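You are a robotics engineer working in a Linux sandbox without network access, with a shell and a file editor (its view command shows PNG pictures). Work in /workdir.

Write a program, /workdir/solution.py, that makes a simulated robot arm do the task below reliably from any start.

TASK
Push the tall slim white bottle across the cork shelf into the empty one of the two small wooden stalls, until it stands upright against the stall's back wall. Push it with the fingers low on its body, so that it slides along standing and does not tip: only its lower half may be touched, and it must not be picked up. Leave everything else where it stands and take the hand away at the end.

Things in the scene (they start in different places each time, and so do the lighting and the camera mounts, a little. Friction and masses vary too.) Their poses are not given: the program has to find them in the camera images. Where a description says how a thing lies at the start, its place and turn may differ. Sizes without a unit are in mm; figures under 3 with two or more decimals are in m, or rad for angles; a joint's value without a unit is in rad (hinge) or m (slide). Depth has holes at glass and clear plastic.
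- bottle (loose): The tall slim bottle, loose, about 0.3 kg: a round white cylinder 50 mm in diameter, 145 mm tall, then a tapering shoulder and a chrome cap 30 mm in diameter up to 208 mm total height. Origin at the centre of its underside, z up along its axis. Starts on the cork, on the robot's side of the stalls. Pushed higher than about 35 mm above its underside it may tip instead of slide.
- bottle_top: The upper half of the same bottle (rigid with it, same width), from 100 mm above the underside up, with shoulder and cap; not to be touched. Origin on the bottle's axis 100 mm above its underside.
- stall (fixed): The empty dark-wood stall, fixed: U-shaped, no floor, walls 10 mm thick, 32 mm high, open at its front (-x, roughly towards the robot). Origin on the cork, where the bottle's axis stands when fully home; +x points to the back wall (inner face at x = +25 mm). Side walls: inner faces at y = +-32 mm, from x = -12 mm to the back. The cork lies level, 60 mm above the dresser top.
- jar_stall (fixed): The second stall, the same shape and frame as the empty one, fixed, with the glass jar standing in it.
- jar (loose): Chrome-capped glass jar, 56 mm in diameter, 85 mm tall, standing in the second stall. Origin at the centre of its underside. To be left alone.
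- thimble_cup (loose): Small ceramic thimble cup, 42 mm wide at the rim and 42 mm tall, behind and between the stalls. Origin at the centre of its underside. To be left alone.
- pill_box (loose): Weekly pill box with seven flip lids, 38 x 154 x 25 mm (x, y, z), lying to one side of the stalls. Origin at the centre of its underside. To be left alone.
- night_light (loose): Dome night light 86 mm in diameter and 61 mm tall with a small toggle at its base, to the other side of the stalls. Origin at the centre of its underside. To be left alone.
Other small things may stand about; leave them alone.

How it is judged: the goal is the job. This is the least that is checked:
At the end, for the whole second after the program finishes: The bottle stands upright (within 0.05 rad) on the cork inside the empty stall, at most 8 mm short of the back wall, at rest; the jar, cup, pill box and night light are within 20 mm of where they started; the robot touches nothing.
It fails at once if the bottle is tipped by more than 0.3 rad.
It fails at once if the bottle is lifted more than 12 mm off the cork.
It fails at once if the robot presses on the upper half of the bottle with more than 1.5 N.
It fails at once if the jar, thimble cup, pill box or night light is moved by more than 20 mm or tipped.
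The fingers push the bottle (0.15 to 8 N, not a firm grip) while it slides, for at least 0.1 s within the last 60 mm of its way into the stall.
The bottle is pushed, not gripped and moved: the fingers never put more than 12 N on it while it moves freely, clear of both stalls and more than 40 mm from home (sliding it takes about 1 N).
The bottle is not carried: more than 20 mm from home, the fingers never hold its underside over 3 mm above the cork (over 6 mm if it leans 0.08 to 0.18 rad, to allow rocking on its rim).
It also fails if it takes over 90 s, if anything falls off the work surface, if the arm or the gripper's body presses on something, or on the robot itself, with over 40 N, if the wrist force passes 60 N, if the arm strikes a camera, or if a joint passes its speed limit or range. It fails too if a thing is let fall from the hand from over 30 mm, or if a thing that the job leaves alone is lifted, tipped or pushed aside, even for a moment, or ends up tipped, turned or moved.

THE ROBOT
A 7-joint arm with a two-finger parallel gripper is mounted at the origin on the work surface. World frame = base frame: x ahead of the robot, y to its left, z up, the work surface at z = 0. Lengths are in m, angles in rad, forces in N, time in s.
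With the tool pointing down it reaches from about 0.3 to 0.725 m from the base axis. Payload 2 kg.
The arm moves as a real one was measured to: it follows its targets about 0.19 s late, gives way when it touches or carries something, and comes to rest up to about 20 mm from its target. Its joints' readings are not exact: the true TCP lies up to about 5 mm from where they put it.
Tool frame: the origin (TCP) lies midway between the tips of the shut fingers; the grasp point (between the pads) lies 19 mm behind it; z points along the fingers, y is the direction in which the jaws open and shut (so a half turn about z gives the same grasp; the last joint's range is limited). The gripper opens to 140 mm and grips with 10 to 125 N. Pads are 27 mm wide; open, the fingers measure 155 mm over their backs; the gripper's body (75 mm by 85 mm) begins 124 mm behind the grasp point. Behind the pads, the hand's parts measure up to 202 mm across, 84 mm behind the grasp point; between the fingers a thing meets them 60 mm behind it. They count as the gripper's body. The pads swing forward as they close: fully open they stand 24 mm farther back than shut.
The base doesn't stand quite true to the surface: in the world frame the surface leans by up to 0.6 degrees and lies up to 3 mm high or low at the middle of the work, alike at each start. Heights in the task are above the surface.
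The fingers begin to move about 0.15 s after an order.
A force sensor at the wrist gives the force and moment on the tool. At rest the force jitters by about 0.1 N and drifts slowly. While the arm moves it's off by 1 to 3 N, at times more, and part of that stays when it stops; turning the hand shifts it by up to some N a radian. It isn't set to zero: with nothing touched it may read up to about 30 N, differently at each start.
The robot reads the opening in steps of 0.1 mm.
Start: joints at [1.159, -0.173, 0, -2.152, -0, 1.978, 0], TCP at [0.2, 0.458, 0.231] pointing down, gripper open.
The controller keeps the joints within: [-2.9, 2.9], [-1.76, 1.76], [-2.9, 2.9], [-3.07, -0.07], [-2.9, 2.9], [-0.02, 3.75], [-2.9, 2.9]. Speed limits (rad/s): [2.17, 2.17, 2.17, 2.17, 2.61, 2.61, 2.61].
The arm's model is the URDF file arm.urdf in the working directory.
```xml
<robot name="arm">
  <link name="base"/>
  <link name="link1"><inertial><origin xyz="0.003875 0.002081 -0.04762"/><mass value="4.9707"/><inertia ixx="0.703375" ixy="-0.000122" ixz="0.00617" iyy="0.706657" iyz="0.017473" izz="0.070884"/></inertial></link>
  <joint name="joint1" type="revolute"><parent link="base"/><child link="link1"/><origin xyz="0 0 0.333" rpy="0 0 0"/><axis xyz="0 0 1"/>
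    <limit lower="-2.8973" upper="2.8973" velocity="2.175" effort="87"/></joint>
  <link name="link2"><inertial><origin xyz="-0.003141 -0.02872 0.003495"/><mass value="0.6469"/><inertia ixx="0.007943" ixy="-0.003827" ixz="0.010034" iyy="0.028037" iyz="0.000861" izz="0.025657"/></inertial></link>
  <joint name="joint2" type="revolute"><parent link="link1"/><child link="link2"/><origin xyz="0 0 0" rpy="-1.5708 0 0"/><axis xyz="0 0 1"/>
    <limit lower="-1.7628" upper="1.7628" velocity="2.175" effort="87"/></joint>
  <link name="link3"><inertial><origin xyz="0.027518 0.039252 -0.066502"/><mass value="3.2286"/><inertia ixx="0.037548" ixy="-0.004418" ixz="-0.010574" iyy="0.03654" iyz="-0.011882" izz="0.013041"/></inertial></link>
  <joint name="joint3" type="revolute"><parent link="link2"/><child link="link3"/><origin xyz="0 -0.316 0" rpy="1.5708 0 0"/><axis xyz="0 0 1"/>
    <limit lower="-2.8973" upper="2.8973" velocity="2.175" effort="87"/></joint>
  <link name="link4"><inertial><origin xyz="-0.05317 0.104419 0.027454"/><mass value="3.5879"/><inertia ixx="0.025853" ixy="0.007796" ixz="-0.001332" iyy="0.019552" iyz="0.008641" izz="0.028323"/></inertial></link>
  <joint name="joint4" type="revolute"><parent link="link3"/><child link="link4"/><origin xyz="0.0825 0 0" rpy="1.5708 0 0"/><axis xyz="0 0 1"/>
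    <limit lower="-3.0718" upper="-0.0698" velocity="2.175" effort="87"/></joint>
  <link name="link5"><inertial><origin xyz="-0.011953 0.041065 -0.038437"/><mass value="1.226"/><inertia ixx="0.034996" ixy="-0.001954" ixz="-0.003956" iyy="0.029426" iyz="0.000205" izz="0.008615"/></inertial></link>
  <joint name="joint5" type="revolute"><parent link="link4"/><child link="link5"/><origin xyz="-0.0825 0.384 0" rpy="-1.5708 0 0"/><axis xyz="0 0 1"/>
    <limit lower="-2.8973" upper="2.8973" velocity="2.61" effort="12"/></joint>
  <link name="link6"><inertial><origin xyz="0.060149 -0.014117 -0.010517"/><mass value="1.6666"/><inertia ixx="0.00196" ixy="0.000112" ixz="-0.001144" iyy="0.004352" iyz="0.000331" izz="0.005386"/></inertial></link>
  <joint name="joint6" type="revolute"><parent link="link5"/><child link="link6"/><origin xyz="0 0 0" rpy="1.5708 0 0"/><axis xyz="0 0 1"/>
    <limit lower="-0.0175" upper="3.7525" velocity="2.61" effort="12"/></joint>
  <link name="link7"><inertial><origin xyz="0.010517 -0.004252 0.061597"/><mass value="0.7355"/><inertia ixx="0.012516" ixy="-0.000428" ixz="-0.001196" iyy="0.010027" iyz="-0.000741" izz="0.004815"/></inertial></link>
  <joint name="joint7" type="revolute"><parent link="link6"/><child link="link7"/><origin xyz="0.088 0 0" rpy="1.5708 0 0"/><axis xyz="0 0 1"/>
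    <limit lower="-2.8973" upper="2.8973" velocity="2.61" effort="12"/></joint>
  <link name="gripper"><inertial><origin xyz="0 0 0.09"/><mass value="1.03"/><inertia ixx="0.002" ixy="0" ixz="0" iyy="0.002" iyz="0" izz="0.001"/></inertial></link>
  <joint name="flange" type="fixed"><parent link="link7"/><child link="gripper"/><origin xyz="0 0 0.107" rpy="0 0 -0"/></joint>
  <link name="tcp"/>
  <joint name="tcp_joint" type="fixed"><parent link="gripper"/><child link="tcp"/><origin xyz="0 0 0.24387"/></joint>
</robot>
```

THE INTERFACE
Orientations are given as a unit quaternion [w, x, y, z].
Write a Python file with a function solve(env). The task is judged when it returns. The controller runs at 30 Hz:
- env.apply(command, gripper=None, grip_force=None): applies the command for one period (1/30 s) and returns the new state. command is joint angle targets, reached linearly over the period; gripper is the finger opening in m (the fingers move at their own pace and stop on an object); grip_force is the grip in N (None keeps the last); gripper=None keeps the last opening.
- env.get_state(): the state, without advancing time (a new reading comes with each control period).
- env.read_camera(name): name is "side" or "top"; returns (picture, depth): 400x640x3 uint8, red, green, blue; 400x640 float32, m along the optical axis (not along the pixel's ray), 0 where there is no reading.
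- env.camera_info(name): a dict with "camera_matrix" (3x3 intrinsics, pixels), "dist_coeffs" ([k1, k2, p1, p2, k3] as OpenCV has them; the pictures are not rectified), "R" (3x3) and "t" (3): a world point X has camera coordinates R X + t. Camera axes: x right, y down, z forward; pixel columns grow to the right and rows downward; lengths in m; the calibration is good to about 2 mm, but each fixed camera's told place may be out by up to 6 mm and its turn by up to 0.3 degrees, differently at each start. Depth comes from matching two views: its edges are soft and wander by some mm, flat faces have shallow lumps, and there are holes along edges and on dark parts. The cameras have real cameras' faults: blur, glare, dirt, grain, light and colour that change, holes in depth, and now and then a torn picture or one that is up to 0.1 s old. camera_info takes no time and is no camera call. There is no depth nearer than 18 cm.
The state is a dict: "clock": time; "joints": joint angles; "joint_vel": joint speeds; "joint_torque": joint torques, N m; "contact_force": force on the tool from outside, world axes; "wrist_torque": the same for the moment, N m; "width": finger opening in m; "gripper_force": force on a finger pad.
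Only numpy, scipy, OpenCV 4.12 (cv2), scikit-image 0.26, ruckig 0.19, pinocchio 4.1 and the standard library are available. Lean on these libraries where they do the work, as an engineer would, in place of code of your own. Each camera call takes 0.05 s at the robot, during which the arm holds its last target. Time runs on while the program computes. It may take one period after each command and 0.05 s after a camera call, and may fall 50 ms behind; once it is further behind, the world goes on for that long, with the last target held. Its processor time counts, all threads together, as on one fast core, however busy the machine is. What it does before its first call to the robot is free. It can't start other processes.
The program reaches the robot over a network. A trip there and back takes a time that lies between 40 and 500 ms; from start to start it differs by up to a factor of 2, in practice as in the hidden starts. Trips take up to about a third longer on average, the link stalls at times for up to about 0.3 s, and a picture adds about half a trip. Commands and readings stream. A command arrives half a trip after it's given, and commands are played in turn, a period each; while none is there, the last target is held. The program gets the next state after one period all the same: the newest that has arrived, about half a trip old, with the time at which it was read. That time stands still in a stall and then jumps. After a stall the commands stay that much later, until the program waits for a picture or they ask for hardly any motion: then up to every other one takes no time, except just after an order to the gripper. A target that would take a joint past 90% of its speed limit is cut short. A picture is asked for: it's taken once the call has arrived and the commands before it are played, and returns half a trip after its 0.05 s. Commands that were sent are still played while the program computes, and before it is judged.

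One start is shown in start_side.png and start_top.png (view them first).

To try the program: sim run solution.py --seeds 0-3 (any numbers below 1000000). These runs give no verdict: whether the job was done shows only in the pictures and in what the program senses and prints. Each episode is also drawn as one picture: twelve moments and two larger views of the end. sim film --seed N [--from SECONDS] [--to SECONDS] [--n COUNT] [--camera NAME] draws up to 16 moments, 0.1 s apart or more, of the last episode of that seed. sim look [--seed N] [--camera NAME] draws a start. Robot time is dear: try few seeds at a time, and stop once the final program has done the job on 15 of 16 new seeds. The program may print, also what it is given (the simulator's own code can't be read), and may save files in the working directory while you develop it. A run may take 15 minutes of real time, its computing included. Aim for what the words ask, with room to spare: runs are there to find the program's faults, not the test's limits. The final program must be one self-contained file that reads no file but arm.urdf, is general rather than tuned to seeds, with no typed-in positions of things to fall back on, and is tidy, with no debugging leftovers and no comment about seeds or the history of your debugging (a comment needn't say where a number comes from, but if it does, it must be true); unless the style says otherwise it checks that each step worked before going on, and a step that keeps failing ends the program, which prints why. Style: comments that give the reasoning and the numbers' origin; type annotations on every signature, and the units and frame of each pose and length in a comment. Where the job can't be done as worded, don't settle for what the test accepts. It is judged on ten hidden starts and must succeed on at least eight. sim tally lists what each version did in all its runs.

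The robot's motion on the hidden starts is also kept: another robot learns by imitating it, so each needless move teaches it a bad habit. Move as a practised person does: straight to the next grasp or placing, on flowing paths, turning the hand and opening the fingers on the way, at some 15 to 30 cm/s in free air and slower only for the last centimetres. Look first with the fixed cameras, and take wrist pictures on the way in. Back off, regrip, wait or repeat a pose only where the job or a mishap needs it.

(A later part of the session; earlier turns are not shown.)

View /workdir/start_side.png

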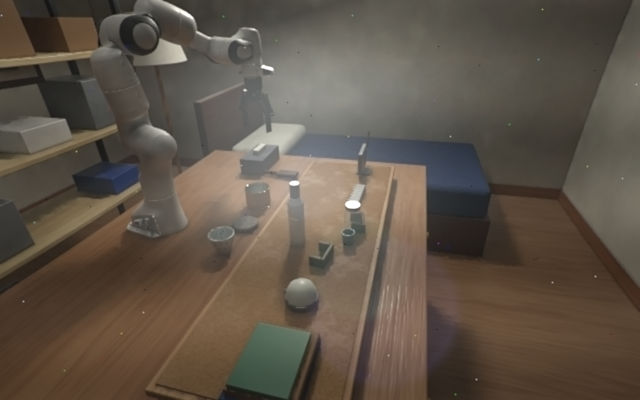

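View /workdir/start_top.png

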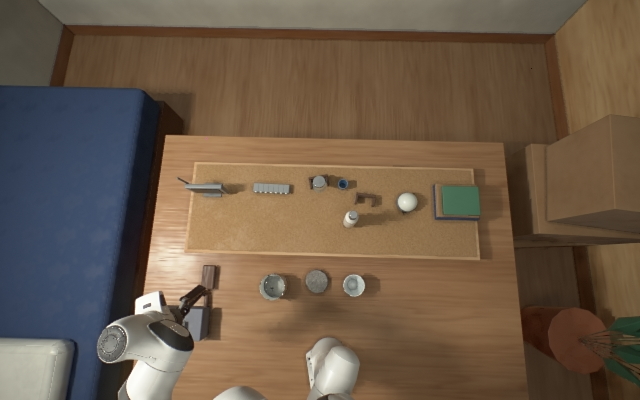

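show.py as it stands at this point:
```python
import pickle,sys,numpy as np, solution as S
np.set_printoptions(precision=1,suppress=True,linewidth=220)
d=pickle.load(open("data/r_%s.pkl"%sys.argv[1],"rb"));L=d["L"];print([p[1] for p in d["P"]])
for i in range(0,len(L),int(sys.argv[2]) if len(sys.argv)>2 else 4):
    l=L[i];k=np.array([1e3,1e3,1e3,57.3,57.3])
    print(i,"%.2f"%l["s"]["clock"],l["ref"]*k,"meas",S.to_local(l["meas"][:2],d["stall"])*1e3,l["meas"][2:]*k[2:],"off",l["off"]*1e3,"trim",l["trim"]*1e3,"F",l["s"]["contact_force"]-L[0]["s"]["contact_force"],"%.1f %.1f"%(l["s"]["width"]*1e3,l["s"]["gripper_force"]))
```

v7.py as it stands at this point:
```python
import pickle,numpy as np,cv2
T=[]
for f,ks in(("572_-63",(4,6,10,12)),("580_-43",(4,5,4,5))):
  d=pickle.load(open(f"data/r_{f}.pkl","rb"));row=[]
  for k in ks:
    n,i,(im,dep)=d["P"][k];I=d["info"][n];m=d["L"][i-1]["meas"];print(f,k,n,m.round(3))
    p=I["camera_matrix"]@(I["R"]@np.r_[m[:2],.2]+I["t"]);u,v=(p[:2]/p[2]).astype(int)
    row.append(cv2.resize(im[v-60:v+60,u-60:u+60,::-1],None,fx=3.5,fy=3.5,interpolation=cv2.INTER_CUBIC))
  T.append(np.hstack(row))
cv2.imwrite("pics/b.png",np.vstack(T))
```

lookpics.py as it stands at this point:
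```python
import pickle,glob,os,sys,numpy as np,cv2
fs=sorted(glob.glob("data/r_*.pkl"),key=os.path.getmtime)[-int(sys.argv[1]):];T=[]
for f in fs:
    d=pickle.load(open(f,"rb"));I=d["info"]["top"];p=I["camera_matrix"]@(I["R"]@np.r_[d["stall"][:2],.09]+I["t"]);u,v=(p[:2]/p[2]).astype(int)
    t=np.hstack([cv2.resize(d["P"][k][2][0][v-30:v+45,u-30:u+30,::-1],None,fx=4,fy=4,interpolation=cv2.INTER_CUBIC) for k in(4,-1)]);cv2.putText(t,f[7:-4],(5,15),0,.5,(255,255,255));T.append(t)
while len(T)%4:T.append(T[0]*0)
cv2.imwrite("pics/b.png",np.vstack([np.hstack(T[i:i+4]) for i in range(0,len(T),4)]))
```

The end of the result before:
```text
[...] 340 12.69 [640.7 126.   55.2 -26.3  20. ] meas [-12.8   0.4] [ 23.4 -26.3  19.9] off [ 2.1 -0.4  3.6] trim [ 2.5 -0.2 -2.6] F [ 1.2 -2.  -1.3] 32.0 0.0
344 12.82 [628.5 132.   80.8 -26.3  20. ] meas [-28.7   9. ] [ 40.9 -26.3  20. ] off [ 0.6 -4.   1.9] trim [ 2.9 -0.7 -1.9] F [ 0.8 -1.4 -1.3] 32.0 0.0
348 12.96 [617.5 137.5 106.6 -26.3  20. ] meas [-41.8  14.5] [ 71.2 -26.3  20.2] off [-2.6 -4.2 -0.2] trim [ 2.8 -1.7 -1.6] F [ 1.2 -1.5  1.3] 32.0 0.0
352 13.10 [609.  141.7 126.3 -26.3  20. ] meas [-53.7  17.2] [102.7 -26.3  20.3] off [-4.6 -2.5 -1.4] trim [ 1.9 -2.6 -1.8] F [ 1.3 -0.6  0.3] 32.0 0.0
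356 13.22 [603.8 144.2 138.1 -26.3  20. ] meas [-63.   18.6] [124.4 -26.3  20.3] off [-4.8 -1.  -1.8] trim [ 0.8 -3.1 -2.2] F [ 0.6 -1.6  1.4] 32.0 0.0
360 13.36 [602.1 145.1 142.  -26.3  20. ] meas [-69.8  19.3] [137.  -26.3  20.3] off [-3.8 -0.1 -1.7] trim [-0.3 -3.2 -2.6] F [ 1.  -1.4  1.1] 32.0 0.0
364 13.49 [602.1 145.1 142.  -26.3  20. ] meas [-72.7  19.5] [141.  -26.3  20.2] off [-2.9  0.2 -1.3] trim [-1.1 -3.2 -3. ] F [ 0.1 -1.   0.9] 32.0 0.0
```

```bash
cd /workdir; cat > diffs.py <<'E'
import pickle,numpy as np,cv2
T=[]
for f in("572_-63","580_22","560_-53","580_-43","550_61","593_42"):
    d=pickle.load(open(f"data/r_{f}.pkl","rb"));I=d["info"]["top"];p=I["camera_matrix"]@(I["R"]@np.r_[.66,0,.09]+I["t"]);u,v=(p[:2]/p[2]).astype(int)
    g=lambda P:cv2.resize(np.mean([x[2][0][v-30:v+35,u-65:u+65,::-1] for x in P],0).astype(np.uint8),None,fx=4.5,fy=4.5,interpolation=cv2.INTER_CUBIC)
    a,b=g(d["P"][:3]),g(d["P"][-3:]);n=lambda x:cv2.cvtColor(x,cv2.COLOR_BGR2GRAY)/np.median(x[...,1])*128
    T.append(np.hstack([a,b,np.clip(np.dstack([n(a),n(a),n(b)]),0,255).astype(np.uint8)]))
cv2.imwrite("pics/b.png",np.vstack(T))
E
python3 diffs.py; python3 show.py 465_-77 3 | sed -n '24,42p' | cut -c1-200; sim film --seed 12 --from 3.8 --to 5.0 --n 4 --camera side
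```

View /workdir/pics/b.png

```text
66 3.01 [414.7 -26.1  39.5 -15.9  13.4] meas [-317.2   86.5] [ 49.7 -12.8  12.3] off [ 4.3 -0.2  5.1] trim [ 2.3  1.1 -1.2] F [-0.1 -0.6 -1.3] 32.0 0.0
69 3.11 [422.3 -41.1  33.4 -16.6  13.5] meas [-310.4   77.1] [ 43.5 -14.2  12.5] off [ 3.9 -1.1  6.9] trim [ 3.1  1.  -0.1] F [-1.   1.6 -0.8] 32.0 0.0
72 3.20 [428.8 -52.7  28.8 -16.9  13.5] meas [-299.2   65.3] [ 39.8 -15.5  13.1] off [ 1.  -1.6  5.1] trim [3.6 0.8 1.1] F [-0.2  0.1  0.1] 32.0 0.0
75 3.31 [434.7 -61.3  25.3 -17.   13.5] meas [-285.2   49.2] [ 35.7 -16.4  13.5] off [-1.7 -1.6  1.9] trim [3.6 0.5 1.8] F [-0.1  0.4  0.2] 32.0 0.0
78 3.41 [440.3 -67.6  23.  -17.   13.5] meas [-274.3   36.2] [ 31.8 -16.9  13.7] off [-2.7 -1.5 -0.2] trim [3.2 0.2 2. ] F [0.4 0.4 0.2] 32.0 0.0
81 3.51 [446.  -71.2  22.  -17.   13.5] meas [-265.3   26.3] [ 28.6 -17.   13.7] off [-3.  -1.5 -1.5] trim [ 2.7 -0.1  1.9] F [-0.8  0.2 -0.1] 32.0 0.0
84 3.60 [451.2 -72.8  22.  -17.   13.7] meas [-258.3   19.9] [ 26.5 -17.   13.6] off [-2.9 -1.7 -2.4] trim [ 2.2 -0.3  1.5] F [ 0.   0.3 -0.3] 32.0 0.0
87 3.70 [455.5 -74.1  22.  -17.   13.9] meas [-251.7   15.1] [ 25.  -16.9  13.6] off [-1.1 -2.  -2.9] trim [ 1.7 -0.6  1. ] F [ 0.5 -0.2  0.3] 32.0 0.0
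90 3.80 [459.  -75.1  22.  -17.   14.1] meas [-245.9   12.8] [ 24.4 -16.9  13.6] off [-0.2 -0.8 -2.4] trim [ 1.6 -0.9  0.6] F [-0.4 -0.2 -0.5] 32.0 0.0
93 3.91 [462.3 -76.2  22.  -17.   14.2] meas [-240.3   12.8] [ 24.8 -16.9  13.9] off [-0.5 -1.5 -2.8] trim [ 1.5 -1.1  0.1] F [ 0.1  0.9 -0.5] 32.0 0.0
96 4.00 [465.7 -77.2  22.  -16.9  14.4] meas [-237.3   12.9] [ 24.6 -16.9  14. ] off [-0.6 -1.9 -2.6] trim [ 1.4 -1.4 -0.4] F [-0.2  0.9  0.3] 32.0 0.0
99 4.11 [469.  -78.2  22.  -16.6  14.6] meas [-234.4   12.4] [ 24.  -17.   14.2] off [-0.6 -1.8 -2. ] trim [ 1.3 -1.7 -0.8] F [-0.3  0.9  0. ] 32.0 0.0
102 4.21 [472.3 -79.2  22.  -16.2  14.7] meas [-231.5   11.8] [ 23.5 -17.1  14.3] off [-0.5 -1.6 -1.5] trim [ 1.2 -2.1 -1.2] F [-0.3  0.9 -0.1] 32.0 0.0
105 4.31 [476.  -80.2  22.  -15.9  14.9] meas [-228.1   11.1] [ 23.  -17.   14.5] off [-0.4 -1.3 -1. ] trim [ 1.2 -2.3 -1.4] F [-0.3  1.3 -0.3] 32.0 0.0
108 4.40 [480.7 -81.5  22.  -15.5  15.1] meas [-224.9   10. ] [ 22.5 -16.6  14.6] off [-0.2 -0.7 -0.5] trim [ 1.1 -2.5 -1.6] F [-0.   0.7 -0.3] 32.0 0.0
111 4.50 [486.9 -83.2  22.  -15.   15.4] meas [-221.8    8.7] [ 21.8 -16.2  14.7] off [0.1 0.3 0.2] trim [ 1.1 -2.6 -1.6] F [-1.3  0.7  0.3] 32.0 0.4
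114 4.60 [494.5 -85.2  22.  -14.5  15.7] meas [-218.7    7.7] [ 21.3 -15.8  14.8] off [0.3 0.9 0.7] trim [ 1.1 -2.5 -1.5] F [-1.9  1.   1. ] 32.0 0.6
117 4.71 [502.2 -87.2  22.  -14.1  16.1] meas [-213.7    7. ] [ 21.4 -15.4  15.1] off [0.3 1.1 0.6] trim [ 1.2 -2.3 -1.4] F [-1.1  1.   0.5] 32.0 0.5
120 4.80 [510.  -89.1  22.  -13.7  16.4] meas [-207.8    6.3] [ 21.4 -14.9  15.3] off [0.3 1.3 0.6] trim [ 1.2 -2.1 -1.3] F [-1.7  0.9  0.4] 32.0 0.6
picture: /workdir/pics/part_2_12.png
```

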